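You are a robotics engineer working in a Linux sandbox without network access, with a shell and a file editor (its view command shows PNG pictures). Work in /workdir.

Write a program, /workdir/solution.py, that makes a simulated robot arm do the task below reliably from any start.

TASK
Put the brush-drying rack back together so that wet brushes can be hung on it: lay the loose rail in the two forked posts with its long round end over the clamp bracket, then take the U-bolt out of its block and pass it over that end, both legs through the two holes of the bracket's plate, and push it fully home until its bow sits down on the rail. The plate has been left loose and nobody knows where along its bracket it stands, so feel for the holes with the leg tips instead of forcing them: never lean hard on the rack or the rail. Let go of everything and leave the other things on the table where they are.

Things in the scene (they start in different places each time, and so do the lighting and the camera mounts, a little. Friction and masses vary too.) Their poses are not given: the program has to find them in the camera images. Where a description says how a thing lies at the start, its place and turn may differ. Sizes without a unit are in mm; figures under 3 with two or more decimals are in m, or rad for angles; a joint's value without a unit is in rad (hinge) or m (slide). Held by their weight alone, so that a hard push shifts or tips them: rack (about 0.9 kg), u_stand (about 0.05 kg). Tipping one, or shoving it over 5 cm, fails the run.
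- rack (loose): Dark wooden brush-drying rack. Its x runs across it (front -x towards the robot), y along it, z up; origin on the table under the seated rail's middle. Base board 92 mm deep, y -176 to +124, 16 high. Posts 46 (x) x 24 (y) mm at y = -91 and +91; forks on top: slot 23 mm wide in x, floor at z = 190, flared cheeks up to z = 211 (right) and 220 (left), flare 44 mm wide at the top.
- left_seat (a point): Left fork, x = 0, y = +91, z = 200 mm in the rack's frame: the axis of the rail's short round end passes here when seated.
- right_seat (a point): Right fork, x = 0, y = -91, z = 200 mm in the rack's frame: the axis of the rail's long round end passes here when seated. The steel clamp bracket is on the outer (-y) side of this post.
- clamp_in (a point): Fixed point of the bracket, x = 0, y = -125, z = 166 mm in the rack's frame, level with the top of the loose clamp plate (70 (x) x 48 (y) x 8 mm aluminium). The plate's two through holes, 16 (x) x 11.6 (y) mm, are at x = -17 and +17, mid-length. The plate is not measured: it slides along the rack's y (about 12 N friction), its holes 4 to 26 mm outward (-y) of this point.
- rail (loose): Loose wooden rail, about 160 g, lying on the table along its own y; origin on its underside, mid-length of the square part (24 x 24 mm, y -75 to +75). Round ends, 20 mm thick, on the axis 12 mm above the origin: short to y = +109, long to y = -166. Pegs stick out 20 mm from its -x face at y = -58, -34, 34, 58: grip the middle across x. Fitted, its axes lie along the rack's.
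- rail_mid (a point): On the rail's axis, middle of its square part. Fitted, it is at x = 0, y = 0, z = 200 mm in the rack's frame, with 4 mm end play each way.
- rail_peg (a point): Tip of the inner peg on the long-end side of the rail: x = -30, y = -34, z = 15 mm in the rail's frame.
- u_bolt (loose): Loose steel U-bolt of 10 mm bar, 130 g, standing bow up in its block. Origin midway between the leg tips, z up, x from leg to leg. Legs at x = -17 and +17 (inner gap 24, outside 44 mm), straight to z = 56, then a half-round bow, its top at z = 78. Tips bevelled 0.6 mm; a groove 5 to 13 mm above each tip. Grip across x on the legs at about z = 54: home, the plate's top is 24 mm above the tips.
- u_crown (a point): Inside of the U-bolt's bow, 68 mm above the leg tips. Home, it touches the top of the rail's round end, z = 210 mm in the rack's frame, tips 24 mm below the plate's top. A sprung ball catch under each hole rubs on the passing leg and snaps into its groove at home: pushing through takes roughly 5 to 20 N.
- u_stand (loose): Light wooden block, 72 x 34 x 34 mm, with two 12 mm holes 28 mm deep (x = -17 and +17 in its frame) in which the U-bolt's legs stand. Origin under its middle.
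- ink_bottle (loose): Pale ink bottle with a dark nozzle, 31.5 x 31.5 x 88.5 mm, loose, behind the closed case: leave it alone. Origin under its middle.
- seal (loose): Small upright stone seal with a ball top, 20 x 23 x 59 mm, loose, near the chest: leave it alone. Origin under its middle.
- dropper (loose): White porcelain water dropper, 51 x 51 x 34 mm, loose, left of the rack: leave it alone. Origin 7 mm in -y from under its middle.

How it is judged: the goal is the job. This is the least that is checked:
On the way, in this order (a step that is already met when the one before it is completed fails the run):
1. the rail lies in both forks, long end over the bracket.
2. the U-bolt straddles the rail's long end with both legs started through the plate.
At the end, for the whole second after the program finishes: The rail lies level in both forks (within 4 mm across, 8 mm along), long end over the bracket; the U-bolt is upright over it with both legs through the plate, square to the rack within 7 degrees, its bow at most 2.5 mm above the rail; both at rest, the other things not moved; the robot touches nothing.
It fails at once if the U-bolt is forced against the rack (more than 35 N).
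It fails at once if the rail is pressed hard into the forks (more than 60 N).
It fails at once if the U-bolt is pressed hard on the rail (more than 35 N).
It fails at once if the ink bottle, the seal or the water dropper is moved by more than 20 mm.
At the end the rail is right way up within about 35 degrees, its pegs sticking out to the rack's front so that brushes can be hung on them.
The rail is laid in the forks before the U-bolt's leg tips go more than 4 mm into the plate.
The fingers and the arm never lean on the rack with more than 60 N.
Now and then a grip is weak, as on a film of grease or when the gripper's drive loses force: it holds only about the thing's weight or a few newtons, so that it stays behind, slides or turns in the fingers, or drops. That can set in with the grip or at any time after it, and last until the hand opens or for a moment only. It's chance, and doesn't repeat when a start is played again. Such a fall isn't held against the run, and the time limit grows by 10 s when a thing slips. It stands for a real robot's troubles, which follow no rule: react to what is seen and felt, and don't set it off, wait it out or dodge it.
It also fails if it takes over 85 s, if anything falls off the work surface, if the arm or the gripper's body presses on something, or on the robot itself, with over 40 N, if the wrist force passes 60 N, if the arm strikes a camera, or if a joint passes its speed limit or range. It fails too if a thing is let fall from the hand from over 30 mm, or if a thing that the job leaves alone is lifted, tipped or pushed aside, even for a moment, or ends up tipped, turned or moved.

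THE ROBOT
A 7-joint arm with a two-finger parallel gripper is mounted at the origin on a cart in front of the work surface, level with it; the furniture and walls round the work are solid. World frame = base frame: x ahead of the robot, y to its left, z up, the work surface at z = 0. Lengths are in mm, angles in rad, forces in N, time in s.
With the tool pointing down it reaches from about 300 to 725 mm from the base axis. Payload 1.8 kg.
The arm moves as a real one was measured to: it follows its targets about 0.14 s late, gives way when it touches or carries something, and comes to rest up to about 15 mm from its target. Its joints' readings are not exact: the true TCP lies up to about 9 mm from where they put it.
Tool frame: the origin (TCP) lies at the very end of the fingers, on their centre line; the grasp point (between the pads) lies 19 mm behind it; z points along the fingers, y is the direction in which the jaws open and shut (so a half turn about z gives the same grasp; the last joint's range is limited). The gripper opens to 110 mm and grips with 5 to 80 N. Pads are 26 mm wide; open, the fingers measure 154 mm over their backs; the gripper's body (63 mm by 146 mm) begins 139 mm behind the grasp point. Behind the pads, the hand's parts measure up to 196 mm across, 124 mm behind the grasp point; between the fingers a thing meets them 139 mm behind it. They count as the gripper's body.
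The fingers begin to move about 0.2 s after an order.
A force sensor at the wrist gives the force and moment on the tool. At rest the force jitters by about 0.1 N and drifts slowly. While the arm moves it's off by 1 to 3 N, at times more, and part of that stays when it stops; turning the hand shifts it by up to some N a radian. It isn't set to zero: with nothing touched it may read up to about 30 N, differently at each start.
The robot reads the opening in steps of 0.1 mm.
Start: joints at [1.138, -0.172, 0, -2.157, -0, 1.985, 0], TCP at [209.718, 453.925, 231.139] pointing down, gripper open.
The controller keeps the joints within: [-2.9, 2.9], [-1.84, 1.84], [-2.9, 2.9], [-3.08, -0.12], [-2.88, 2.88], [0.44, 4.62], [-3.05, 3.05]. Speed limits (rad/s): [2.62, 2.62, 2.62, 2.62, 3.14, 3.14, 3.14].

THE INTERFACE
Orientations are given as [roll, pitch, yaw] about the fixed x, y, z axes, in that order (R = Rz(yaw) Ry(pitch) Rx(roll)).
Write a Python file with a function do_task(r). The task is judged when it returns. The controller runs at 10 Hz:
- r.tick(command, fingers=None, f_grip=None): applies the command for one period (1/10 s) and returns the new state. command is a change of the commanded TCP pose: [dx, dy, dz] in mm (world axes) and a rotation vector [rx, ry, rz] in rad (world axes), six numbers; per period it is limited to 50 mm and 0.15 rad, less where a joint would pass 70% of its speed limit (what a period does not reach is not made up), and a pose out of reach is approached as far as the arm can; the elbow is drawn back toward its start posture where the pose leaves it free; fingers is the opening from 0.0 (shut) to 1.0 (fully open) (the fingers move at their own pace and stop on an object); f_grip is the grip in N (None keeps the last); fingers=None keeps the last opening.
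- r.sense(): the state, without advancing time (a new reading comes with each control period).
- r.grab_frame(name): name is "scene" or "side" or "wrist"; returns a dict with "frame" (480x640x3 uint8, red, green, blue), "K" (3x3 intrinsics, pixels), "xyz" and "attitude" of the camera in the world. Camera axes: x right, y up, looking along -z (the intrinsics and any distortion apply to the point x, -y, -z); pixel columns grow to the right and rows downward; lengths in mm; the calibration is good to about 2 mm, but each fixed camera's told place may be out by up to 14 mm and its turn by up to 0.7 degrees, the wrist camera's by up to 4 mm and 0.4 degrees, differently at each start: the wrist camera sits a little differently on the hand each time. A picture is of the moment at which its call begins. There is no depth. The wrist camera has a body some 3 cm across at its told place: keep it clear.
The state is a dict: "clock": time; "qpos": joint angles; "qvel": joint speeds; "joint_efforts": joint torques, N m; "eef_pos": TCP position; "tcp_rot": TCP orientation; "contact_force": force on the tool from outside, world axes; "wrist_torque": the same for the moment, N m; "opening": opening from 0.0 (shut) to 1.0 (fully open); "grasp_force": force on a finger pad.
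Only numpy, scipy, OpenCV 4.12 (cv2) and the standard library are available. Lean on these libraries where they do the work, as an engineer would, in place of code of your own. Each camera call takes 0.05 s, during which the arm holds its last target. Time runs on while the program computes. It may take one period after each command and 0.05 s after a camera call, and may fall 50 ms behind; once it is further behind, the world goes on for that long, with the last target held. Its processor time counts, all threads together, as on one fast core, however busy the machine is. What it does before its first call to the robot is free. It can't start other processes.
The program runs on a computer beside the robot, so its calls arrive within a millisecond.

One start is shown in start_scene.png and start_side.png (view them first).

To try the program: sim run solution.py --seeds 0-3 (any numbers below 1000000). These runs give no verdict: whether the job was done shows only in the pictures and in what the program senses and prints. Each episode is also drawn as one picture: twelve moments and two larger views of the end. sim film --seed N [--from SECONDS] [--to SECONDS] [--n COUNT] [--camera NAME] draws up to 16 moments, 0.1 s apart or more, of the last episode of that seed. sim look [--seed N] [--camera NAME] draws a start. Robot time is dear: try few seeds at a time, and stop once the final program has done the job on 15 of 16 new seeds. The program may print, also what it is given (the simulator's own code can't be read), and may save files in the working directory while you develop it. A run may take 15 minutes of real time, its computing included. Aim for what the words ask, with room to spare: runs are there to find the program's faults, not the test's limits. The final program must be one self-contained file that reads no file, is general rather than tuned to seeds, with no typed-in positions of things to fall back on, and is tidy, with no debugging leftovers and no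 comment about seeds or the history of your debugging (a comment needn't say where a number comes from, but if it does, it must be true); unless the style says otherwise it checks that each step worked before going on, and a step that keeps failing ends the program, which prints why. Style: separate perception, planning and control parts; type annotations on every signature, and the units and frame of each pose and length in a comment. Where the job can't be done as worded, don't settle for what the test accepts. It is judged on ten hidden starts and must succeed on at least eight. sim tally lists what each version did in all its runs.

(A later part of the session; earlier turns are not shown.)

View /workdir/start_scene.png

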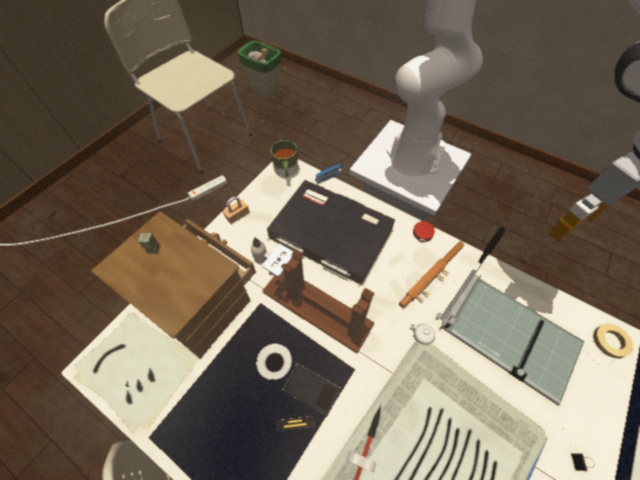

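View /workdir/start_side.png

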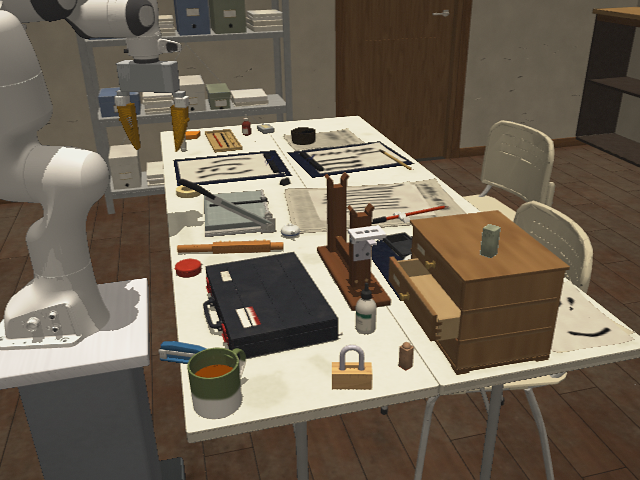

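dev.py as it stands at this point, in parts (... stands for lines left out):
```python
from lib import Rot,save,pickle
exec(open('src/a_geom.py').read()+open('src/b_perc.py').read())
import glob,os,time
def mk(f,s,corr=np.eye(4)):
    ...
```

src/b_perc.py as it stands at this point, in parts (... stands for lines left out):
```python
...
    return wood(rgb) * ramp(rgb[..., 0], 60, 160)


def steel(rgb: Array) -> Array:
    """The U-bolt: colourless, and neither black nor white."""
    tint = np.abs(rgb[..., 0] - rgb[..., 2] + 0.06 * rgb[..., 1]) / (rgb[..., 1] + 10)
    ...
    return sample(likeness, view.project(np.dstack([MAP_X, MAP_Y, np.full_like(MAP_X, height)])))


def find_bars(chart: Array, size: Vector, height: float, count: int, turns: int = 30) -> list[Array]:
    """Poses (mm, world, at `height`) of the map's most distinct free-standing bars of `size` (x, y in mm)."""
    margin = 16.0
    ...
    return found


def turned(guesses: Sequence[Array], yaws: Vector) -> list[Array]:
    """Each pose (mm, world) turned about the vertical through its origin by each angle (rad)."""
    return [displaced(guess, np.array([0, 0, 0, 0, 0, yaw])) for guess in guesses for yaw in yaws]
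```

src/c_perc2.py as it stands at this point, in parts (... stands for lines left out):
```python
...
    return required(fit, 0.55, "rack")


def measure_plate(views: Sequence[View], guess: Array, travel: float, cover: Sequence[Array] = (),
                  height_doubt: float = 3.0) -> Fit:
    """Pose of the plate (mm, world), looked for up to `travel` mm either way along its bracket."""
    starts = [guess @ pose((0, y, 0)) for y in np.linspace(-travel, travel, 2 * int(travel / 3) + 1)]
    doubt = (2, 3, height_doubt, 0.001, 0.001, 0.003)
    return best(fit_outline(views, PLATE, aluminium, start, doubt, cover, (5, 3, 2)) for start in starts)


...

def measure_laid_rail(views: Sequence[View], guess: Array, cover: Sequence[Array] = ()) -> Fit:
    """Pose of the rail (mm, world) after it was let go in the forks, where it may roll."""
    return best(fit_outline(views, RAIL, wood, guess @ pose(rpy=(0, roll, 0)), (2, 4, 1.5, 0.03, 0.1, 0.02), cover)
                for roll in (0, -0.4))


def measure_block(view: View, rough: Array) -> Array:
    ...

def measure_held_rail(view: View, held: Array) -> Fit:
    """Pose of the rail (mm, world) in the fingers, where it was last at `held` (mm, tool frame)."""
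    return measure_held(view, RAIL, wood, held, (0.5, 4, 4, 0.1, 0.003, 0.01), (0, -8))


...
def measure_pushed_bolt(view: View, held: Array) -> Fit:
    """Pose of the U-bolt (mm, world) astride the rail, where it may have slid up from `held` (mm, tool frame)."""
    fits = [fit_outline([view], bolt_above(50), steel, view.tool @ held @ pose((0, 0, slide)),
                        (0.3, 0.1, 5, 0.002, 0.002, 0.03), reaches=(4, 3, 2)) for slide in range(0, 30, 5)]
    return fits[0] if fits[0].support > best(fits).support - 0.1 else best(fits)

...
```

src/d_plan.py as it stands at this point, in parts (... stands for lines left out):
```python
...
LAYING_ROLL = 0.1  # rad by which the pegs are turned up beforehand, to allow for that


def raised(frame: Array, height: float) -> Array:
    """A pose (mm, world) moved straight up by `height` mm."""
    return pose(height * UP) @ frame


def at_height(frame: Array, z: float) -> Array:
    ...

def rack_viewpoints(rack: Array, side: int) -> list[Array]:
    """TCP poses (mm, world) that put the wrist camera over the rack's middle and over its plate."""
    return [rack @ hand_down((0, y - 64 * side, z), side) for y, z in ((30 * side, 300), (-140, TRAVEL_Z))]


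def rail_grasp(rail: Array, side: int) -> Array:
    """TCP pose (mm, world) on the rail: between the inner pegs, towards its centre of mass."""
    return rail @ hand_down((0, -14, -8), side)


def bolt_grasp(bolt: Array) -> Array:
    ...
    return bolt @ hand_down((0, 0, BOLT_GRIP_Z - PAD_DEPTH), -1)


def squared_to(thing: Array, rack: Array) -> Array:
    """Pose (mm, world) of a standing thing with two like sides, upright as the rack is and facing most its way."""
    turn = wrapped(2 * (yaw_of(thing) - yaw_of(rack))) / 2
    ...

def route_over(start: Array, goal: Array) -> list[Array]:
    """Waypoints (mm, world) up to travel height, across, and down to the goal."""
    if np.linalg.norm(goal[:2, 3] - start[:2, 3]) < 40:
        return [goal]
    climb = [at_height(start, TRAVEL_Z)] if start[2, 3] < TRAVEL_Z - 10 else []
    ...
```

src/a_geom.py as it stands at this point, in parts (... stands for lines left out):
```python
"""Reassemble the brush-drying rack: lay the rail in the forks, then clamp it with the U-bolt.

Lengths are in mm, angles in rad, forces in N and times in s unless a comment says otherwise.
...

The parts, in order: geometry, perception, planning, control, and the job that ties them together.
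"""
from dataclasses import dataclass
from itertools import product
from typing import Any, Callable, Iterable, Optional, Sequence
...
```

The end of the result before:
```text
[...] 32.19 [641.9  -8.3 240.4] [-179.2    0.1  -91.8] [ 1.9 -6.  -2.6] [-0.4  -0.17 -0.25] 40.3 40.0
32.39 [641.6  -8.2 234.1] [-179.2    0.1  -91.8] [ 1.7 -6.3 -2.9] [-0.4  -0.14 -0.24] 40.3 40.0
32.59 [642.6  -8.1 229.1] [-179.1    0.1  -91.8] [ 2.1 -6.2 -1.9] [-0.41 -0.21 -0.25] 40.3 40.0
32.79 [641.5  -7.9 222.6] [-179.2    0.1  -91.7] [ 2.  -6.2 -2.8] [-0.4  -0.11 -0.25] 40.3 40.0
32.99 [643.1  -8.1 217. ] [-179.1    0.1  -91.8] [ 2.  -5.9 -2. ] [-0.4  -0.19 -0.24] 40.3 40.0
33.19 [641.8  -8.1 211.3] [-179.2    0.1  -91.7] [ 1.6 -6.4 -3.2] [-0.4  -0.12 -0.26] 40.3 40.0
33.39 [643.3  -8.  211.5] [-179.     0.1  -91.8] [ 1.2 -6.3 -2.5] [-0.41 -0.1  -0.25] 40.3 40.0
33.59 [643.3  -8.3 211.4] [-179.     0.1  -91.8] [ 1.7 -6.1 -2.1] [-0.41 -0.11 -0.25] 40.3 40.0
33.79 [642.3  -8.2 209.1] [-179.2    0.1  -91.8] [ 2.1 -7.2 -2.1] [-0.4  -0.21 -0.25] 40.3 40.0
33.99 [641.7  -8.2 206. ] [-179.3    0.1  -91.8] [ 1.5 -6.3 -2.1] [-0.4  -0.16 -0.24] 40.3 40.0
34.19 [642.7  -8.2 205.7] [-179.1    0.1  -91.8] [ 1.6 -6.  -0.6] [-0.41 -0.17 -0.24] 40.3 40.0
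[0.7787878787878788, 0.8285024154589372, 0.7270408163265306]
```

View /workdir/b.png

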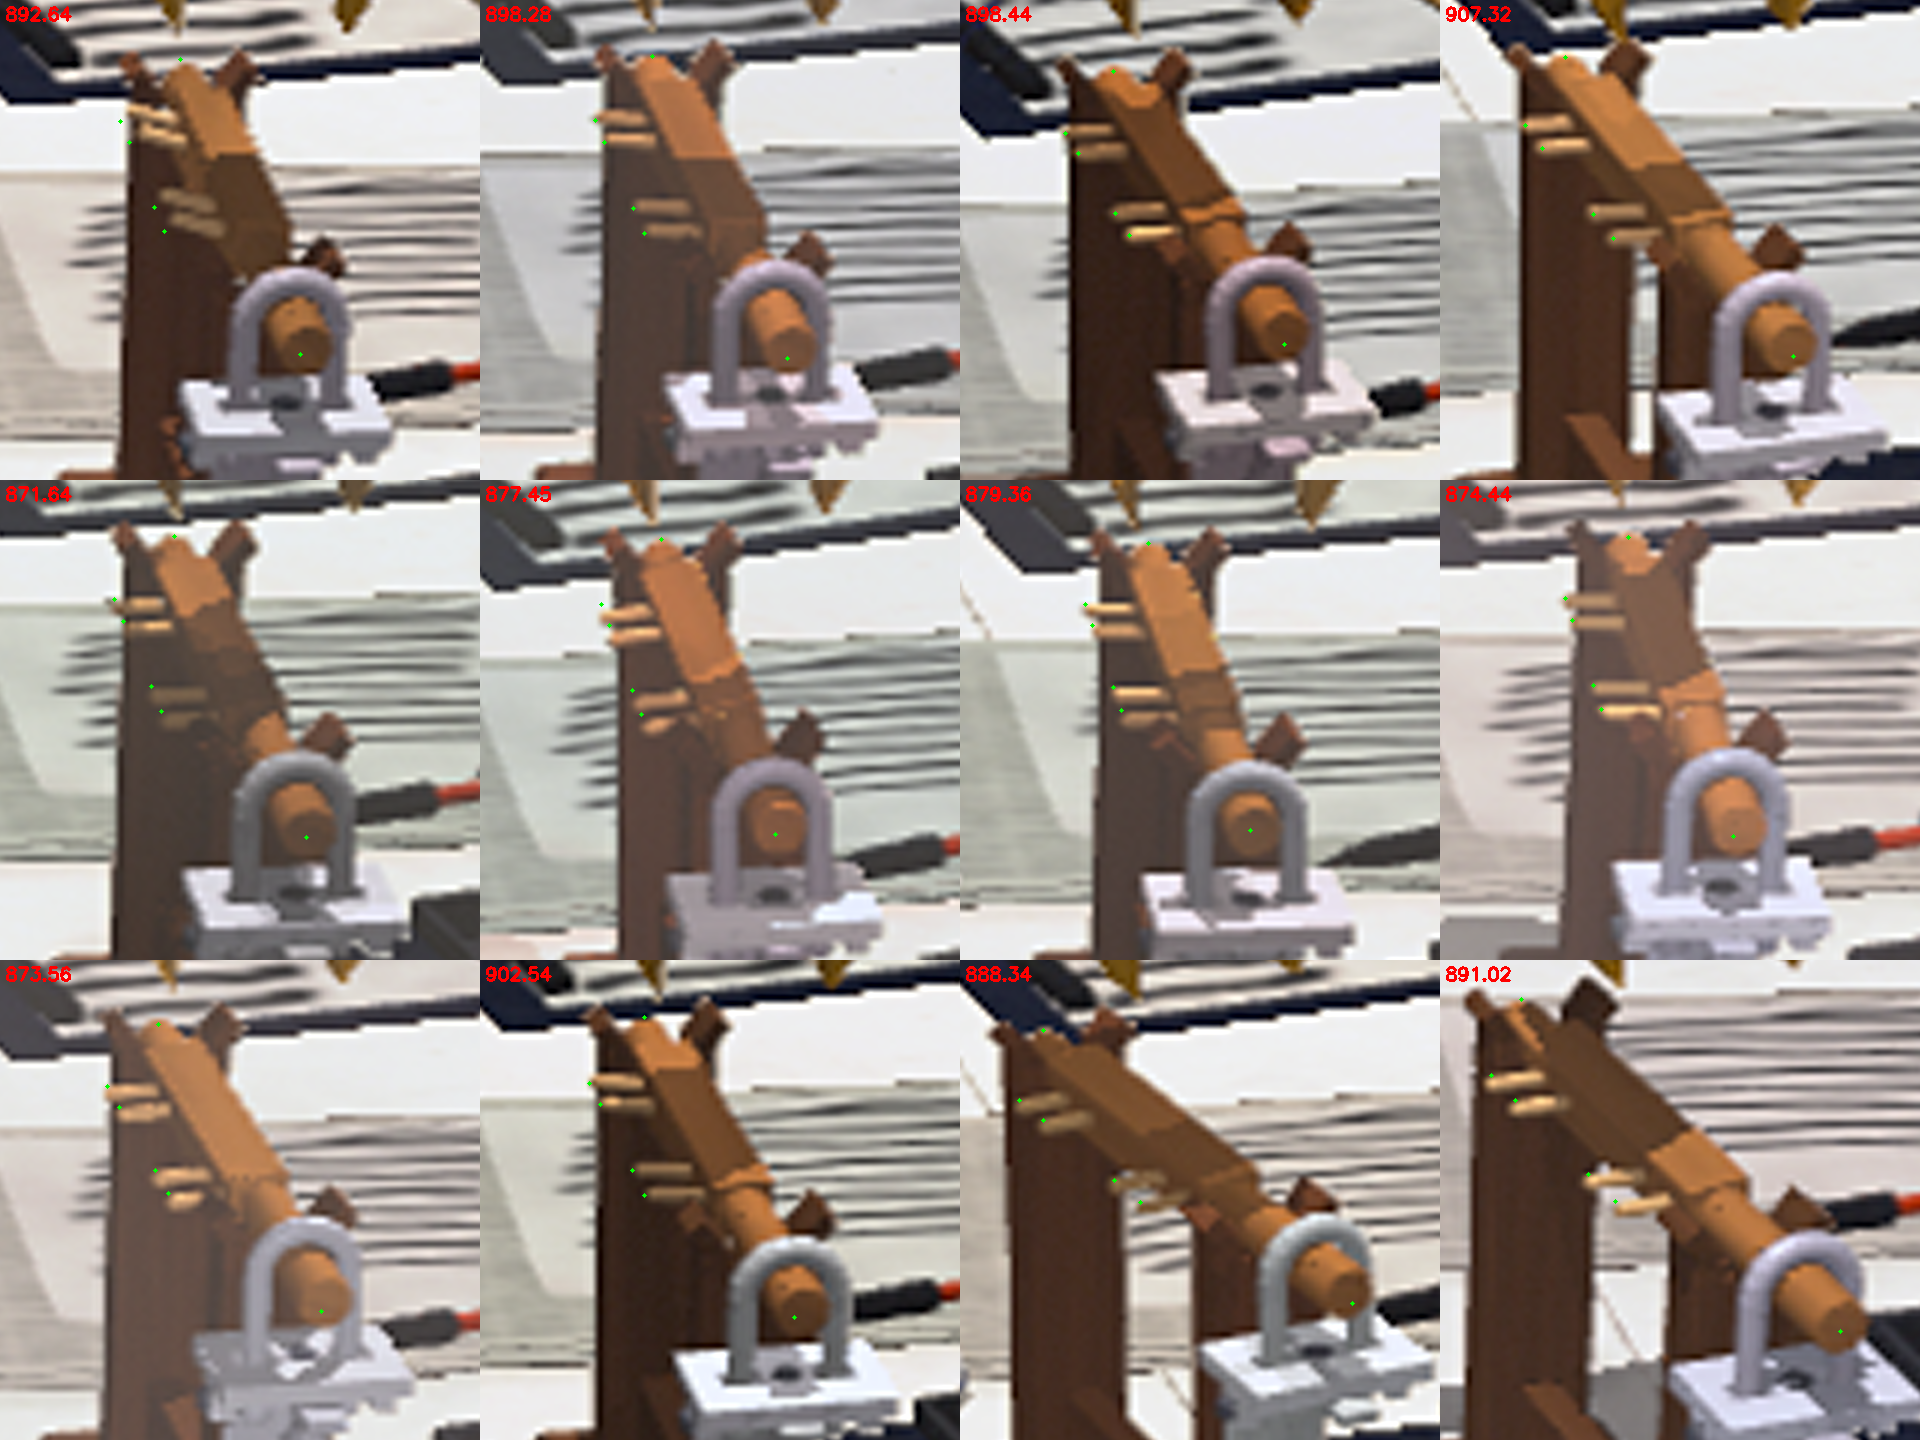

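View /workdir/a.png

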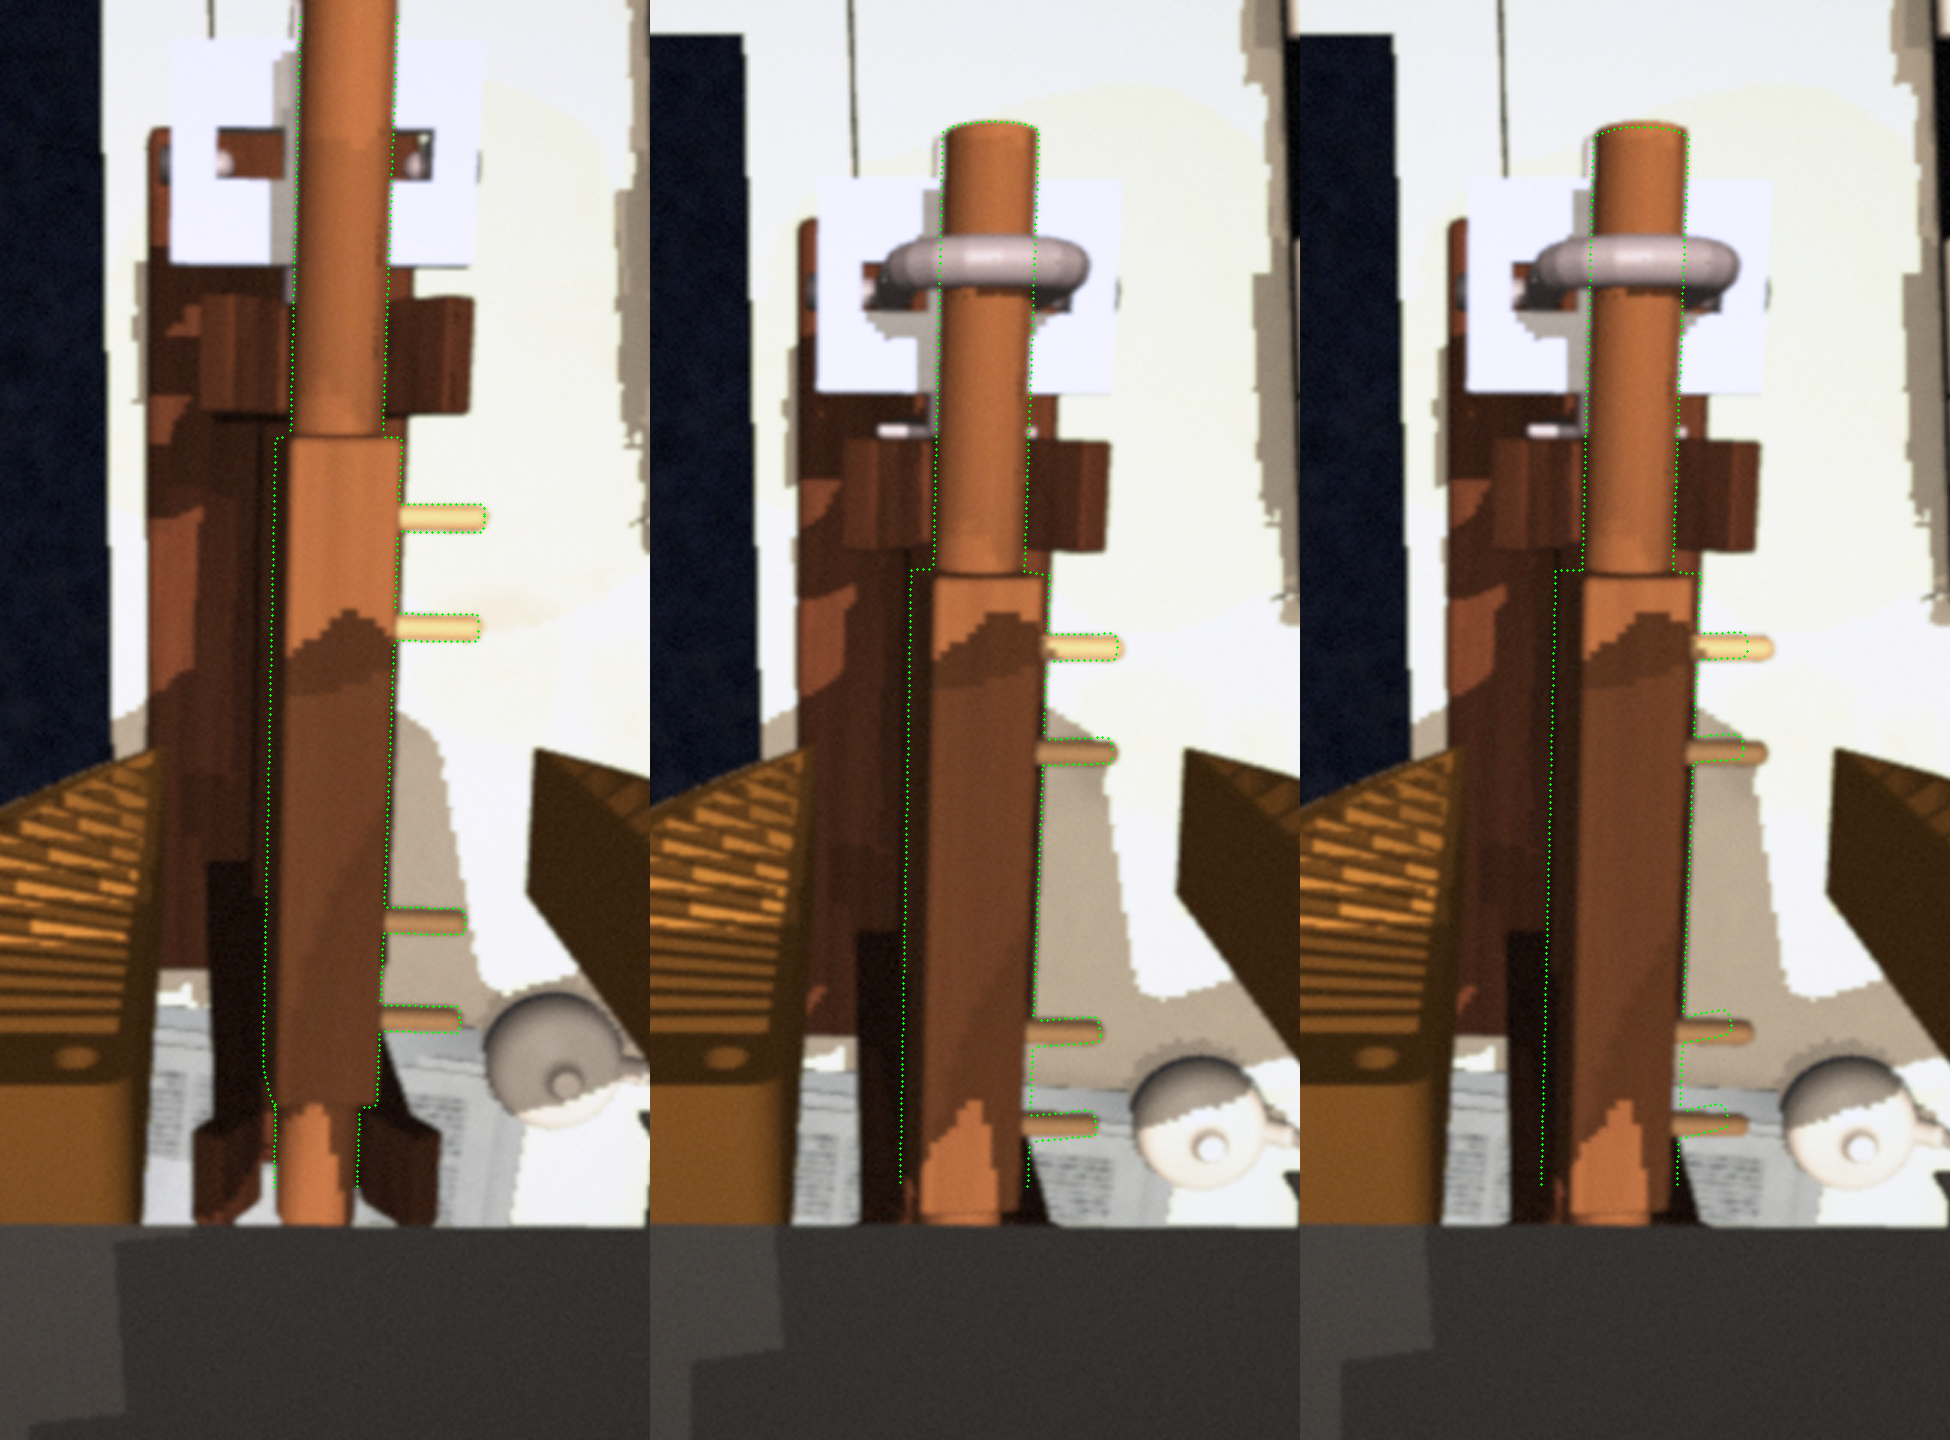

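```bash
cd /workdir; python3 - <<'E'
from ed import rep
s=open('src/b_perc.py').read()
a=s.index('def find_bars');b=s.index('def turned')
s=s[:a]+'''def find_footprints(chart: Array, shape: Shape, height: float, yaws: Vector, count: int,
                    margin: float = 16.0) -> list[Array]:
    """Poses (mm, world, at `height`) where the map best shows the footprint of a shape (mm, its own
    frame), turned by one of `yaws` (rad), with `margin` mm free around it."""
    extent = np.linalg.norm(np.vstack(shape)[:, :2], axis=1).max()
    half = int((extent + margin) / MAP_CELL) + 2
    widening = cv2.getStructuringElement(cv2.MORPH_ELLIPSE, (2 * int(margin / MAP_CELL) + 1,) * 2)
    scores = []
    for yaw in yaws:
        fine = np.zeros((4 * (2 * half + 1),) * 2, np.float32)
        for part in placed(shape, pose(rpy=(0, 0, yaw))):
            cv2.fillConvexPoly(fine, cv2.convexHull((4 * (part[:, :2] / MAP_CELL + half) + 2).astype(np.int32)), 1)
        body = cv2.resize(fine, None, fx=0.25, fy=0.25, interpolation=cv2.INTER_AREA)
        rim = cv2.dilate(body, widening) - body
        scores.append(cv2.filter2D(chart, -1, body / body.sum() - 1.3 * rim / rim.sum()))
    score, turn = np.max(scores, axis=0), np.argmax(scores, axis=0)
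    found = []
    for _ in range(count):
        cell = np.unravel_index(np.argmax(score), score.shape)
        found.append(pose((MAP_X[cell], MAP_Y[cell], height), (0, 0, yaws[turn[cell]])))
        score[np.hypot(MAP_X - MAP_X[cell], MAP_Y - MAP_Y[cell]) < extent] = -np.inf
    return found


def find_bars(chart: Array, size: Vector, height: float, count: int, turns: int = 30) -> list[Array]:
    """Poses (mm, world, at `height`) of the map's most distinct free-standing bars of `size` (x, y in mm),
    with their -x side towards the robot."""
    bar = box((-size[0] / 2, size[0] / 2), (-size[1] / 2, size[1] / 2), (0,))
    return find_footprints(chart, [bar], height, np.linspace(-np.pi / 2, np.pi / 2, turns, endpoint=False), count)


'''+s[b:]
s=s.replace('def steel(','''def rail_wood(rgb: Array) -> Array:
    """Wood, the more so the brighter: tells the rail from the rack behind it, also in the shade."""
    return wood(rgb) * ramp(np.log(rgb[..., 0] + 1), np.log(25), np.log(170))


def steel(''')
open('src/b_perc.py','w').write(s)
rep('c_perc2.py','''    return best(fit_outline(views, RAIL, wood, guess @ pose(rpy=(0, roll, 0)), (2, 4, 1.5, 0.03, 0.1, 0.02), cover)
                for roll in (0, -0.4))
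''','''    doubt = (2, 4, 1.5, 0.03, 0.1, 0.02)
    return best(fit_outline(views, RAIL, rail_wood, guess @ pose(rpy=(0, roll, 0)), doubt, cover) for roll in (0, -0.4))


def leaning_rails(scene: View, flat: Array) -> list[Array]:
    """Poses (mm, world) that look to the overhead camera like the rail lying `flat` (mm, world):
    either way round, with either end on the table or up on something."""
    eye = scene.camera[:3, 3]
    rays = transform(flat, [(0, -166, 0), (0, 109, 0)]) - eye
    guesses = []
    for heights, order in product(product((12, 70), repeat=2), (1, -1)):
        long_end, short_end = (eye + rays * ((heights - eye[2]) / rays[:, 2])[:, None])[::order]
        axis = (short_end - long_end) / np.linalg.norm(short_end - long_end)
        middle = (long_end + short_end) / 2 + 28.5 * axis
        guesses.append(pose(middle, (np.arcsin(axis[2]), 0, np.arctan2(-axis[0], axis[1]))))
    return guesses


def measure_fallen_rail(views: Sequence[View], guesses: Sequence[Array]) -> Fit:
    """Pose of the rail (mm, world), any side up and near one of the guesses (mm, world), from two wrist views."""
    likeness, doubt = rail_wood(views[0].image), (15, 15, 25, 0.2, 0.05, 0.1)
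    starts = [snap(views[0], RAIL, likeness, turned([guess], (-0.06, 0, 0.06)), 35)[0].pose for guess in guesses]
    axis = best(fit_outline(views, RAIL[:2], rail_wood, start, doubt, reaches=(16, 10, 6, 3, 2)) for start in starts)
    return best(fit_outline(views, RAIL, rail_wood, axis.pose @ pose(rpy=(0, roll, 0)), (5, 5, 5, 0.05, 0.2, 0.05))
                for roll in np.arange(8) * np.pi / 4)


def measure_fallen_bolt(views: Sequence[View]) -> Fit:
    """Pose (mm, world, its -y upwards) of the U-bolt lying somewhere in two wrist views."""
    view = views[0]
    shade, brush = np.log(view.image[..., 2] + 10), cv2.getStructuringElement(cv2.MORPH_ELLIPSE, (17, 17))
    possible = (1 - wood(view.image)) * (1 - view.mask(view.hand))
    possible[[0, -1]] = possible[:, [0, -1]] = 0
    lying = pose((0, -39, 0), (-np.pi / 2, 0, 0))  # mm, in a level frame at the U-bolt's middle
    shape, fits = placed(BOLT, lying), []
    for relief, height in product((cv2.MORPH_BLACKHAT, cv2.MORPH_TOPHAT), (5, 60)):
        likeness = ramp(cv2.morphologyEx(shade, relief, brush), 0.05, 0.3) * possible
        chart = overhead(view, cv2.blur(likeness, (3, 3)), height)
        for spot in find_footprints(chart, shape, height, np.arange(30) * np.pi / 15, 2, margin=8):
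            fits.append(fit_outline(views, shape, steel, spot, (6, 6, 20, 0.05, 0.05, 0.2)))
    return Fit(best(fits).pose @ lying, best(fits).support)
''',"measure_held(view, RAIL, wood","measure_held(view, RAIL, rail_wood",
"for slide in range(0, 30, 5)]","for slide in (0, -10, -5, 5, 10, 15, 20, 25)]",
"""travel: float, cover: Sequence[Array] = (),
                  height_doubt: float = 3.0) -> Fit:""","travel: float, cover: Sequence[Array] = ()) -> Fit:","(2, 3, height_doubt,","(2, 3, 3,","cover, (5, 3, 2)) for","cover, (8, 5, 3, 2)) for")
rep('d_plan.py','''def rail_grasp(rail: Array, side: int) -> Array:
    """TCP pose (mm, world) on the rail: between the inner pegs, towards its centre of mass."""
    return rail @ hand_down((0, -14, -8), side)
''','''def fork_viewpoint(rack: Array, y: float, side: int) -> Array:
    """TCP pose (mm, world) at `y` (mm, rack frame) that puts the wrist camera over the line of the forks."""
    return rack @ hand_down((CAMERA_ASIDE * side, y, TRAVEL_Z), side)


def search_viewpoints(place: Vector, heading: float) -> list[Array]:
    """Two TCP poses (mm, world), side by side with this heading (rad), from which a place (mm, world) is seen."""
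    above = pose((place[0], place[1], TRAVEL_Z), (np.pi, 0, heading))
    return [above @ pose((-30, y, 0)) for y in (CAMERA_ASIDE, -55)]


def roll_of(rail: Array) -> float:
    """How far (rad) a rail at this pose (mm, world) is turned pegs-up about its axis."""
    return float(np.arctan2(-rail[2, 0], rail[2, 2]))


def rail_grasp(rail: Array) -> Array:
    """TCP pose (mm, world) on the rail's uppermost face: between the inner pegs, towards its centre of mass."""
    face = rail @ pose(rpy=(0, -np.pi / 2 * round(roll_of(rail) / (np.pi / 2)), 0))
    return face @ hand_down((0, -14, -8), easier_side(face))


def rail_seat(rack: Array, held: Array) -> Array:
    """Where (mm, world) to lay a rail held thus (mm, tool frame): as nearly right way up as the hand can turn it."""
    roll = roll_of(pose(rpy=(np.pi, 0, 0)) @ held)
    roll += 2 * np.pi * (roll < -np.pi / 4)
    return rack @ pose((ROLLED_X, 0, SEAT_Z), (0, max(LAYING_ROLL, roll - MAX_TILT), 0))
''',"def squared_to",'''def fallen_bolt_grasp(bolt: Array) -> Array:
    """TCP pose (mm, world) on the lying U-bolt, slanted so that the hand can also hold it upright."""
    grasps = [bolt @ pose((0, -5, 38), (np.pi / 4, 0, 0)) @ hand_down((0, 0, 0), side) for side in (-1, 1)]
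    return grasps[0] if abs(wrist_turn(grasps[0])) < 2.3 else grasps[1]


def is_over(tool: Array, thing: Array) -> bool:
    """Whether the TCP is about above a thing (both mm, world)."""
    return bool(np.linalg.norm(tool[:2, 3] - thing[:2, 3]) < 50)


def squared_to''',"y - 64 * side","y - CAMERA_AHEAD * side",
"\n\n\ndef raised","""
MAX_TILT = 1.48  # rad by which the hand can lean towards the robot at the rack
CAMERA_AHEAD, CAMERA_ASIDE = 64.0, 25.0  # mm, tool frame: about where the wrist camera sits, along +x and -y


def raised""",
"    if np.linalg.norm(goal[:2, 3] - start[:2, 3]) < 40:","    if is_over(start, goal) and np.linalg.norm(motion_between(start, goal)[3:]) < 0.6:")
rep('e_ctrl.py',"""        if self.gap < 14:
            self.held, self.load = None, 0.0
            self.relax()
""","""        if self.gap < 3:
            self.release()
""","        self.held, self.load, self.grip = None, 0.0, GRIP\n","        self.held, self.load, self.grip, self.parted_at = None, 0.0, GRIP, self.tool\n",
"pose of the thing in the fingers\n","""pose of the thing in the fingers
        self.taken_at = self.tool  # mm, world: TCP pose at the last grasp
        self.parted_at = self.tool  # mm, world: TCP pose where a thing was last let go or lost
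""","@ thing), weight\n","@ thing), weight\n        self.taken_at = self.goal\n","        self.pressing = False\n","        self.pressing = False  # whether the last period left the height to `push`\n")
E
cat > src/f_job.py <<'E'
# ======================================================================================
# The job
# ======================================================================================

RAIL_WEIGHT, BOLT_WEIGHT = 1.6, 1.3  # N
FEEL_FORCE = 2.0  # N with which the leg tips slide over the plate
CATCH_FORCE = 24.0  # N, the most that is spent on the ball catches
CAUGHT_DEPTH = 20.5  # mm of the leg tips below the plate's top at which the balls drop into the grooves
STARTED_DEPTH = 5.0  # mm of the leg tips below the plate's top at which they are surely in the holes
TRIES = 4


class Job:
    """The steps of the job, and what is known about the things between them."""

    def __init__(self, robot: Any) -> None:
        self.arm = Arm(robot)
        self.cameras = Cameras(robot)
        fixed = [self.cameras.look("scene"), self.cameras.look("side")]
        self.rack = spot_rack(fixed[0])  # mm, world
        self.rail = spot_rail(fixed[0])  # mm, world: where it was last seen at rest
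        self.block = spot_block(fixed)  # mm, world
        self.plate = self.rack @ pose((0, np.mean(HOLES_Y), PLATE_Z))  # mm, world
        self.bolt = self.block @ pose((0, 0, BOLT_IN_BLOCK_Z))  # mm, world: where it was last seen at rest
        self.aside = at_height(rail_grasp(self.rail), TRAVEL_Z)  # mm, world: TCP pose that leaves the table in view
        self.rail_touched = self.bolt_touched = False
        self.misses = 0  # sweeps of the leg tips that found no holes

    def run(self) -> None:
        """Do each step, trying again when its check fails."""
        steps = (("measuring the rack", self.survey), ("laying the rail", self.lay_rail),
                 ("starting the U-bolt", self.start_bolt), ("pushing the U-bolt home", self.finish_bolt))
        for name, step in steps:
            for attempt in range(1, TRIES + 1):
                try:
                    step()
                    break
                except StepFailed as failure:
                    print(f"Try {attempt} at {name} failed at {self.arm.state['clock']:.1f} s: {failure}.")
            else:
                raise StepFailed(f"{name} failed {TRIES} times")

    def look_from(self, viewpoint: Array, tolerance: float = 4.0) -> View:
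        """Go to a TCP pose (mm, world), come to rest within `tolerance` mm and take a wrist picture."""
        self.arm.move(route_over(self.arm.goal, viewpoint))
        self.arm.settle(tolerance)
        return self.cameras.look()

    def update_held(self, view: View, measure: Callable[[View, Array], Fit], refine: bool = False) -> bool:
        """Whether the thing is seen in the fingers. A slip is taken into account and answered with
        a firmer grip; a smaller change is taken only to `refine` the first estimate."""
        fit = measure(view, self.arm.held)
        held = np.linalg.inv(view.tool) @ fit.pose
        note('held', held, fit.support)
        if fit.support < 0.5:
            return False
        if np.linalg.norm(motion_between(self.arm.held, held) * (1, 1, 1, 60, 60, 60)) > 3.5:
            self.arm.grip, self.arm.held = FIRM_GRIP, held
        elif refine:
            self.arm.held = held
        return True

    def tool_for(self, thing: Array) -> Array:
        """The TCP pose (mm, world) that brings the held thing to this pose (mm, world)."""
        return thing @ np.linalg.inv(self.arm.held)

    def put_back(self, tool: Array, reason: str) -> None:
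        """Set a badly held thing down with the TCP at `tool` (mm, world), easing the grip so that it
        can swing onto its support, and fail the try."""
        arm = self.arm
        arm.move(route_over(arm.goal, at_height(tool, min(tool[2, 3] + 180, TRAVEL_Z))))
        arm.settle(1.0)
        arm.tare()
        if arm.touch_down(tool[2, 3] + 8, 40, 2.0):
            arm.grip = LIGHT_GRIP
            arm.touch_down(tool[2, 3] + 8, 30, 5.0)
        arm.release()
        raise StepFailed(reason)

    def survey(self) -> None:
        """Measure the rack and its plate from close by, with the hand turned as it will be with the rail."""
        views = [self.look_from(viewpoint) for viewpoint in rack_viewpoints(self.rack, easier_side(self.rail))]
        self.cameras.calibrate(views)
        rack = measure_rack(views, self.rack)
        plate = measure_plate(views[1:], rack @ pose((0, np.mean(HOLES_Y), PLATE_Z)), np.ptp(HOLES_Y) / 2)
        self.plate = required(plate, 0.45, "plate")
        note('plate', np.linalg.inv(rack) @ self.plate, plate.support)
        # The woodwork and the plate each give the rack's height: take the mean.
        self.rack = raised(rack, ((np.linalg.inv(rack) @ self.plate)[2, 3] - PLATE_Z) / 2)

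    # ---------------------------------------------------------------------------- the rail

    def lay_rail(self) -> None:
        """Bring the rail into the forks and see that it lies there."""
        arm = self.arm
        if arm.held is None:
            if self.rail_touched:
                self.find_rail()
                if rail_fault(self.rail, self.rack) is None:
                    return
            self.pick_rail()
        self.seat_rail()
        laid, side = arm.tool @ arm.held, 1 if arm.held[0, 1] > 0 else -1
        arm.release()
        arm.back_off()
        view = self.look_from(fork_viewpoint(self.rack, -14, side))
        self.check_rail(measure_laid_rail([view], laid))

    def find_rail(self) -> None:
        """Look for the rail after a failed try: on the forks if it was left there, else anywhere on the table."""
        if is_over(self.arm.parted_at, self.rack):
            side = 1 if wrist_turn(self.arm.goal) > 0 else -1
            views = [self.look_from(fork_viewpoint(self.rack, y, side)) for y in (-50, 20)]
            fit = measure_fallen_rail(views, [raised(self.rack, SEAT_Z + lift) for lift in (0, 20)])
            note('on forks', np.linalg.inv(self.rack) @ fit.pose, fit.support)
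            if fit.support > 0.65:
                self.rail = fit.pose
                return
        self.arm.move(route_over(self.arm.goal, self.aside))
        scene = self.cameras.look("scene")
        rough = spot_rail(scene)
        views = [self.look_from(viewpoint) for viewpoint in search_viewpoints(rough[:3, 3], yaw_of(rail_grasp(rough)))]
        fit = measure_fallen_rail(views, leaning_rails(scene, rough))
        note('fallen rail', fit.pose, roll_of(fit.pose), fit.support)
        self.rail = required(fit, 0.55, "rail")

    def pick_rail(self) -> None:
        """Grip the rail where it rests and lift it clear."""
        arm = self.arm
        arm.opening = AJAR
        for height, reach in ((50, 0),) if self.rail_touched else ((150, 35), (40, 0)):
            view = self.look_from(rail_grasp(self.rail) @ pose((0, 0, -height)))
            self.rail = required(measure_rail(view, self.rail, reach), 0.55, "rail")
        self.rail_touched = True
        arm.move([rail_grasp(self.rail)], 50)
        arm.settle(1.2)
        arm.grasp(self.rail, RAIL_WIDTH, RAIL_WEIGHT)
        arm.move([raised(arm.goal, 20)], 50)
        self.watch_rail(self.look_from(at_height(arm.goal, TRAVEL_Z), 10), refine=True)

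    def watch_rail(self, view: View, refine: bool = False) -> None:
        """See how the rail sits in the fingers, and put it back if it has swung too far to be laid."""
        if not self.update_held(view, measure_held_rail, refine) or abs(self.arm.held[2, 1]) > np.sin(0.7):
            self.put_back(self.arm.taken_at, "the rail swung round in the fingers")

    def seat_rail(self) -> None:
        """Carry the rail level to the forks and lower it until they bear it."""
        arm = self.arm
        slope = np.arcsin((arm.goal @ arm.held)[2, 1])
        if abs(slope) > 0.15:
            arm.move([arm.goal @ pose(rpy=(0, -slope * np.sign(arm.held[0, 1]), 0))])
        for height in (85, 42):
            self.watch_rail(self.look_from(raised(self.tool_for(rail_seat(self.rack, arm.held)), height)))
        goal = self.tool_for(rail_seat(self.rack, arm.held))
        arm.move([raised(goal, 33)], 60)
        arm.settle(1.2)
        arm.tare()
        borne = arm.touch_down(goal[2, 3] - 10, 22, 2.5)
        excess = arm.height - goal[2, 3]
        note('touch', borne, excess, arm.force)
        if excess > 6:
            arm.relax()
            arm.move([raised(arm.goal, 30)], 60)
            raise StepFailed(f"the rail stopped {excess:.0f} mm above its seat")

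    def check_rail(self, fit: Fit) -> None:
        """Fail unless the rail has been seen level in both forks with its pegs to the front."""
        note('rail', np.linalg.inv(self.rack) @ fit.pose, fit.support)
        self.rail = required(fit, 0.5, "rail in the forks")
        fault = rail_fault(self.rail, self.rack)
        if fault:
            raise StepFailed(fault)

    # -------------------------------------------------------------------------- the U-bolt

    def start_bolt(self) -> None:
        """Bring the U-bolt over the rail and get both legs into the plate's holes."""
        arm = self.arm
        if arm.held is None:
            if self.bolt_touched and is_over(arm.parted_at, self.plate):
                with suppress(StepFailed):  # it is not in the plate, so it is looked for elsewhere
                    if self.inspect() > STARTED_DEPTH:
                        return
            in_block = not self.bolt_touched or is_over(arm.parted_at, self.block)
            if not (in_block and self.draw_bolt_from_block()):
                self.pick_fallen_bolt()
        self.aim_bolt()
        self.feel_for_holes()

    def draw_bolt_from_block(self) -> bool:
        """Grip the U-bolt and draw it out of its block; False if it has left the block since the last try."""
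        self.block = squared_to(self.block, self.rack)
        for height in (156, 56):
            view = self.look_from(raised(bolt_grasp(self.block), height))
            self.block = measure_block(view, self.block)
        fit = measure_bolt_in_block(view, self.block)
        note('bolt', np.linalg.inv(self.block) @ fit.pose, fit.support)
        if self.bolt_touched and fit.support < 0.55:
            return False
        self.bolt = required(fit, 0.45, "U-bolt")
        self.grip_standing_bolt()
        self.arm.move([raised(self.arm.goal, 36)], 40)
        return True

    def grip_standing_bolt(self) -> None:
        """Come down on the upright U-bolt from just above it and grip it."""
        self.arm.move([bolt_grasp(self.bolt)], 60)
        self.arm.settle(1.0)
        self.bolt_touched = True
        self.arm.grasp(self.bolt, BOLT_WIDTH, BOLT_WEIGHT)

    def pick_fallen_bolt(self) -> None:
        """Look for the U-bolt around the place where it was lost, and pick it up from where it lies."""
        arm = self.arm
        viewpoints = search_viewpoints(arm.parted_at[:3, 3], yaw_of(arm.parted_at))
        fit = measure_fallen_bolt([self.look_from(viewpoint) for viewpoint in viewpoints])
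        note('fallen bolt', fit.pose, fit.support)
        if fit.support < 0.6:  # the fingers hide what lies behind them
            fit = measure_fallen_bolt([self.look_from(viewpoint @ pose((-130, 0, 0))) for viewpoint in viewpoints])
            note('fallen bolt', fit.pose, fit.support)
        self.bolt = required(fit, 0.6, "fallen U-bolt")
        view = self.look_from(raised(fallen_bolt_grasp(self.bolt), 25) @ pose((0, 0, -20)), 2.0)
        fit = fit_outline([view], BOLT, steel, self.bolt, (4, 2, 4, 0.01, 0.05, 0.01))
        note('fallen bolt', fit.pose, fit.support)
        self.bolt = required(fit, 0.45, "fallen U-bolt")
        grasp = fallen_bolt_grasp(self.bolt)
        arm.move([raised(grasp, 14)], 50)
        arm.settle(1.0)
        arm.tare()
        arm.touch_down(grasp[2, 3] - 8, 12, 1.5)
        arm.relax()
        arm.move([raised(arm.goal, 0.5)])
        arm.grasp(self.bolt, BOLT_WIDTH, BOLT_WEIGHT)
        arm.move([raised(arm.goal, 20)], 40)

    def aim_bolt(self) -> None:
        """Hold the U-bolt above the rail's long end, and measure it and the plate in one picture."""
        arm = self.arm
        view = self.look_from(raised(self.tool_for(self.plate), 75), 2.0)
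        if arm.gap < BOLT_WIDTH / 3:
            across = bolt_grasp(raised(self.block, BOLT_IN_BLOCK_Z)) @ pose(rpy=(0, 0, -np.pi / 2))
            self.put_back(across, "the U-bolt twisted flat between the fingers")
        if not self.update_held(view, measure_held_bolt, refine=True):
            raise StepFailed("the U-bolt was not seen in the fingers")
        fit = measure_plate([view], self.plate, 6, placed(RAIL, self.rail) + placed(BOLT, view.tool @ arm.held))
        note('plate', np.linalg.inv(self.plate) @ fit.pose, fit.support)
        if fit.support > 0.5:
            self.plate = fit.pose

    def depth(self) -> float:
        """How far (mm) the held U-bolt's tips are below the plate's top."""
        return float(-(np.linalg.inv(self.plate) @ self.arm.tool @ self.arm.held)[2, 3])

    def feel_for_holes(self) -> None:
        """Set the leg tips on the plate beside the holes and slide them lightly until they sink in."""
        arm = self.arm
        path = sweep(3.5 + 3 * self.misses, 0.04 if self.misses else 0.0)
        start = self.tool_for(self.plate @ path[0])
        arm.move([raised(start, 49)], 70)
        arm.settle(1.0)
        arm.tare()
        if arm.touch_down(start[2, 3] + 12, 30, 3.0):
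            self.withdraw("the leg tips met the rail")
        if arm.touch_down(start[2, 3] - 8, 10, FEEL_FORCE - 0.6):
            self.update_held(self.cameras.look(), measure_pushed_bolt)
            note('touch', self.depth(), arm.force)
            self.plate = raised(self.plate, -np.clip(self.depth(), -5, 5))
            level = arm.height
            for tips in path:
                arm.press(self.tool_for(self.plate @ tips), 10, FEEL_FORCE)
                if arm.height < level - 1.5:
                    break
            else:
                self.misses += 1
                self.withdraw("the leg tips found no holes")
            note('sank', np.linalg.inv(self.plate) @ arm.tool @ arm.held, arm.force)
        arm.touch_down(arm.height + self.depth() - 2 * STARTED_DEPTH, 12, 3.0)
        self.update_held(self.cameras.look(), measure_pushed_bolt)
        note('in', self.depth(), arm.force)
        if self.depth() < STARTED_DEPTH:
            self.withdraw("the legs did not enter the holes")

    def withdraw(self, reason: str) -> None:
        """Lift the U-bolt clear of the rail and fail the try."""
        self.arm.relax()
        self.arm.move([raised(self.arm.goal, self.depth() + 50)], 50)
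        raise StepFailed(reason)

    def finish_bolt(self) -> None:
        """Push the started U-bolt home, let go, and see that it and the rail sit as they should."""
        arm = self.arm
        if arm.held is None:
            depth = self.inspect()
            if depth > CAUGHT_DEPTH:
                return
            arm.move([raised(bolt_grasp(self.bolt), 55)])
            self.grip_standing_bolt()
            arm.move([self.tool_for(self.plate @ pose((ROLLED_X, 0, -depth)))], 20)
        self.push_home()
        arm.release()
        arm.back_off()
        depth = self.inspect()
        if depth < CAUGHT_DEPTH:
            raise StepFailed(f"the U-bolt stands {HOME_DEPTH - depth:.0f} mm short of home")

    def push_home(self) -> None:
        """Push the legs past the ball catches, then lower the bow gently onto the rail."""
        arm = self.arm
        over = arm.goal
        for _ in range(60):
            over = arm.yielded(over)
            arm.press(over, 10, CATCH_FORCE)
            if self.depth() > CAUGHT_DEPTH or arm.height < self.plate[2, 3] + 3:
                break
        # The overhanging rail tips under a few newtons, so the push ends as soon as the catches yield.
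        remaining = HOME_DEPTH + 0.2 - self.depth() if self.depth() > CAUGHT_DEPTH else 0.0
        arm.push, over = 0.0, at_height(over, arm.height - remaining)
        for _ in range(8):
            over = arm.yielded(over)
            arm.step(over)
            note(' h', self.depth(), arm.force) if _ in (0,7) else 0

    def inspect(self) -> float:
        """Look from above, check the rail, and return how deep (mm) the U-bolt's tips are below the plate's top."""
        holes_y = (np.linalg.inv(self.rack) @ self.plate)[1, 3]
        views = [self.look_from(fork_viewpoint(self.rack, holes_y + y, -1)) for y in (0, 110)]
        bolt = placed(bolt_above(HOME_DEPTH), raised(self.plate, -CAUGHT_DEPTH))
        self.plate = required(measure_plate(views, self.plate, 3, placed(RAIL, self.rail) + bolt), 0.4, "plate")
        fit = measure_bolt_in_plate(views, self.plate)
        note('inspect', np.linalg.inv(self.plate) @ fit.pose, fit.support)
        self.bolt = required(fit, 0.5, "U-bolt in the plate")
        self.check_rail(measure_laid_rail(views, self.rail, placed(bolt_above(50), self.bolt)))
        return float(-(np.linalg.inv(self.plate) @ self.bolt)[2, 3])


def do_task(r: Any) -> None:
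    """Do the job, or say why it could not be done."""
    try:
        Job(r).run()
        print("Done: the rail lies in the forks and the U-bolt is home.")
    except StepFailed as failure:
        print(f"Stopped: {failure}.")
E
python3 - <<'E'
from ed import rep
rep('a_geom.py',"from dataclasses","from contextlib import suppress\nfrom dataclasses")
rep('f_job.py',"        borne = arm.touch_down(goal","        arm.touch_down(goal","'touch', borne, excess","'touch', excess")
rep('e_ctrl.py',"GRIP, FIRM_GRIP = 40.0, 80.0","LIGHT_GRIP, GRIP, FIRM_GRIP = 6.0, 40.0, 80.0","    def press(self",'''    def back_off(self) -> None:
        """Draw the open fingers straight back, clear of what was between them."""
        self.move([self.goal @ pose((0, 0, -50))], 150)

    def press(self''')
rep('c_perc2.py',"def leaning_rails",'''def rail_fault(rail: Array, rack: Array) -> Optional[str]:
    """What is wrong with how the rail lies on the rack (both mm, world), if anything."""
    in_rack = np.linalg.inv(rack) @ rail
    seats = np.array([(0, -91, 0), (0, 91, 0)])  # mm, rail frame
    offsets = transform(in_rack, seats) - seats - SEAT_Z * UP
    if np.any(offsets > (5, 7, 8)) or np.any(offsets < (-5, -7, -12)):
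        return "the rail does not lie in both forks"
    if in_rack[0, 0] < np.cos(0.5):
        return "the rail's pegs do not point to the front"
    return None


def leaning_rails''')
E
cat > inj.txt <<'E'
# test harness only: opens the hand briefly at a chosen moment
_I={'n':0,'t':None,'was':False}
def _inject(r,k):
    s=r.sense();p=s['eef_pos'];g=s['opening']*110
    if _I['t'] is None and k['fingers']==0 and s['grasp_force']>20 and COND: _I['t']=s['clock'];print('INJECT',s['clock'],p)
    if _I['t'] is not None and s['clock']<_I['t']+.15: return dict(k,fingers=.55)
    return k
E
python3 t1.py | cut -c1-150; sed 's/COND/g>30 and p[2]>250 and p[1]>-270/' inj.txt > i.txt; sh mk.sh i.txt; cp trial.py drop_bolt.py; sim run drop_bolt.py --seeds 0-1
```

```text
   rack 0.65   rail 0.85   U-bolt's block 0.65[605.5  63.5   0. ] [357.91 210.31  80.29] [ 428.  -313.5  165. ] 0.35
   rack 0.7   rail 0.87   U-bolt's block 0.71[605.59  34.93  12.  ] [419.  205.5 -90. ] [ 429.25 -367.      0.  ] 0.35
   rack 0.74   rail 0.82   U-bolt's block 0.7[612.08  56.96   3.14] [ 428.05  207.38 -116.29] [ 478.75 -253.5     0.  ] 0.34
   rack 0.74   rail 0.76   U-bolt's block 0.54[636.22  99.36  -6.  ] [ 404.68  197.75 -120.  ] [ 577.25 -351.      0.  ] 0.38
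   rack 0.7   rail 0.73   U-bolt's block 0.67[645.5 126.    0. ] [396.91 212.73  57.71] [ 544. -298.  -15.] 0.34
   rack 0.76   rail 0.81   U-bolt's block 0.57[616.22  97.86  -6.  ] [344.95 248.62  63.71] [ 506.75 -360.     15.  ] 0.35
   rack 0.7   rail 0.8   U-bolt's block 0.68[608.22  88.86  -6.  ] [379.39 196.81  72.  ] [ 485.5 -288.   165. ] 0.34
   rack 0.75   rail 0.9   U-bolt's block 0.77[600.2   65.97   2.86] [413.34 214.98 -84.  ] [ 494.75 -274.25  -15.  ] 0.36
   rack 0.67   rail 0.84   U-bolt's block 0.7[653.51 101.69  -8.86] [473.61 176.81 -72.  ] [ 417.25 -365.75  165.  ] 0.34
   rack 0.69   rail 0.8   U-bolt's block 0.59[610.72  39.36  -6.  ] [ 366.48  197.46 -111.71] [ 476. -320.  -30.] 0.34
   rack 0.82   rail 0.85   U-bolt's block 0.8[618.92  83.46  -3.14] [390.98 197.14 -87.71] [ 421.  -385.5    0. ] 0.34
   rack 0.66   rail 0.86   U-bolt's block 0.64[639.01  95.19  -8.86] [392.48 210.86 -92.29] [ 453.25 -295.75    0.  ] 0.35
   rack 0.82   rail 0.88   U-bolt's block 0.7[594.87  77.67   9.14] [ 384.62  210.46 -104.29] [ 482.75 -357.25    0.  ] 0.33
   rack 0.65   rail 0.85   U-bolt's block 0.43[629.42  67.46  -3.14] [397.34 202.52 -96.  ] [ 502.5  -277.25   15.  ] 0.35
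   rack 0.51   rail 0.83   U-bolt's block 0.5[595.99  -4.31   8.86] [426.3  212.11  81.71] [ 493.25 -347.25   30.  ] 0.34
   rack 0.69   rail 0.86   U-bolt's block 0.46[620.41 133.93 -12.  ] [393.5 204.  -90. ] [ 597.25 -319.   -165.  ] 0.36
seed 0: ran (62.42 s, 0.92 s of it while the program computed)
  peaks (forces smoothed over 0.04 s; joint_speed as a share of its limit): {'wrist_N': 4.57, 'joint_speed': 0.63}
  printed:
    5.6 plate [   0.5 -145.7  169.5    0.     0.     0. ] 0.98
    13.5 held [ -14.     0.4   -7.4 -179.6    0.   -90. ] 0.92
    15.7 held [ -13.8    0.3   -7.4 -179.4    0.   -90. ] 0.97
    16.5 held [ -13.8    0.3   -7.7 -179.7    0.   -90. ] 0.96
    19.4 touch 0.6 [-1.2 -0.   5.7]
    21.6 rail [ -1.4   0.6 200.1   0.6 -13.9  -0.2] 0.95
    25.1 bolt [-0.2 -0.1  6.  -0.6 -0.  -0.2] 0.82
    INJECT 29.9167 [ 488.62 -246.13  288.69]
    Try 1 at starting the U-bolt failed at 31.3 s: it slipped out of the fingers.
    33.2 inspect [  0.2   0.3 -13.3   1.1   0.    0.1] 0.09
    35.9 fallen bolt [ 640.  -134.1   11.1  -92.    -0.2  107.1] 0.95
    40.0 fallen bolt [ 637.4 -136.5    9.3  -92.    -0.2  107.6] 0.78
    48.7 held [ 21.1   0.1  29.6 137.4  -0.7 -90.9] 0.92
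    48.7 plate [-0.7 -0.2  1.3 -0.   0.  -0.1] 0.82
    52.7 held [ 20.9   0.   29.5 137.4  -0.3 -90.4] 0.86
    52.7 touch -0.21 [-0.3 -0.2  2. ]
    53.6 sank [-0.1 -1.5 -3.4 -0.1 -0.1  0.1] [-0.4 -0.3 -0.1]
    54.3 held [ 21.    0.   29.5 137.4  -0.3 -90.4] 0.92
    54.3 in 10.81 [ 0.2 -0.4  0.7]
    55.8  h 24.8 [-0.2  0.   2.9]
    56.5  h 23.93 [-0.6 -0.6  2.5]
    61.0 inspect [ -0.4  -0.5 -24.1  -1.2  -0.   -0.2] 0.74
    61.1 rail [ -0.9   0.5 200.2   0.7 -15.3  -0. ] 0.9
    Done: the rail lies in the forks and the U-bolt is home.
    log 887.71
seed 1: ran (58.43 s, 2.83 s of it while the program computed)
  peaks (forces smoothed over 0.04 s; joint_speed as a share of its limit): {'wrist_N': 4.57, 'joint_speed': 0.54}
  printed:
    5.2 plate [  -0.  -145.   165.9    0.     0.    -0. ] 1.0
    13.5 held [ 14.1   0.4  -7.2 179.9   0.   90. ] 0.98
    16.0 held [  14.1    0.3   -7.  -179.9    0.    90. ] 0.86
    16.8 held [ 14.1   0.3  -7.1 180.    0.   90. ] 0.9
    19.5 touch 0.1 [-0.6  0.1  5.4]
    21.4 rail [ -1.9  -0.  199.3   0.8 -12.8  -0.3] 0.86
    27.4 bolt [-0.   0.1  6.   0.1  0.  -0.6] 0.68
    INJECT 31.5083 [ 501.95 -255.89  283.55]
    Try 1 at starting the U-bolt failed at 32.9 s: it slipped out of the fingers.
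    34.9 inspect [ -0.4   0.2 -18.6   0.6  -0.    0. ] 0.1
    37.4 fallen bolt [ 347.  -195.2   66.6  -89.9    1.     2.9] 0.27
    40.5 fallen bolt [ 490.1  305.5    2.9  -89.4   -0.1 -108.6] 0.34
    Try 2 at starting the U-bolt failed at 40.1 s: the fallen U-bolt was not seen clearly (support 0.34).
    43.0 inspect [ -0.2   0.  -17.5   0.1   0.    0.4] 0.09
    45.7 fallen bolt [ 345.4 -195.3   63.8  -89.9   -0.1    2.5] 0.28
    48.8 fallen bolt [ 489.9  306.1    2.8  -89.    -0.4 -109.7] 0.34
    Try 3 at starting the U-bolt failed at 48.3 s: the fallen U-bolt was not seen clearly (support 0.34).
    51.3 inspect [ -0.4  -0.  -19.   -0.1  -0.    0.6] 0.1
    54.0 fallen bolt [ 344.8 -195.1   62.7  -90.3   -0.7    2.3] 0.23
    57.1 fallen bolt [ 489.9  305.9    2.1  -89.3   -0.5 -108.6] 0.34
    Try 4 at starting the U-bolt failed at 56.6 s: the fallen U-bolt was not seen clearly (support 0.34).
    Stopped: starting the U-bolt failed 4 times.
    WEAK 29.4 29.6 3 6.760824111102295
    log 907.35
seed 0 drawn, picture: /workdir/pics/film_34_0.png
seed 1 drawn, picture: /workdir/pics/film_34_1.png
2 run
```

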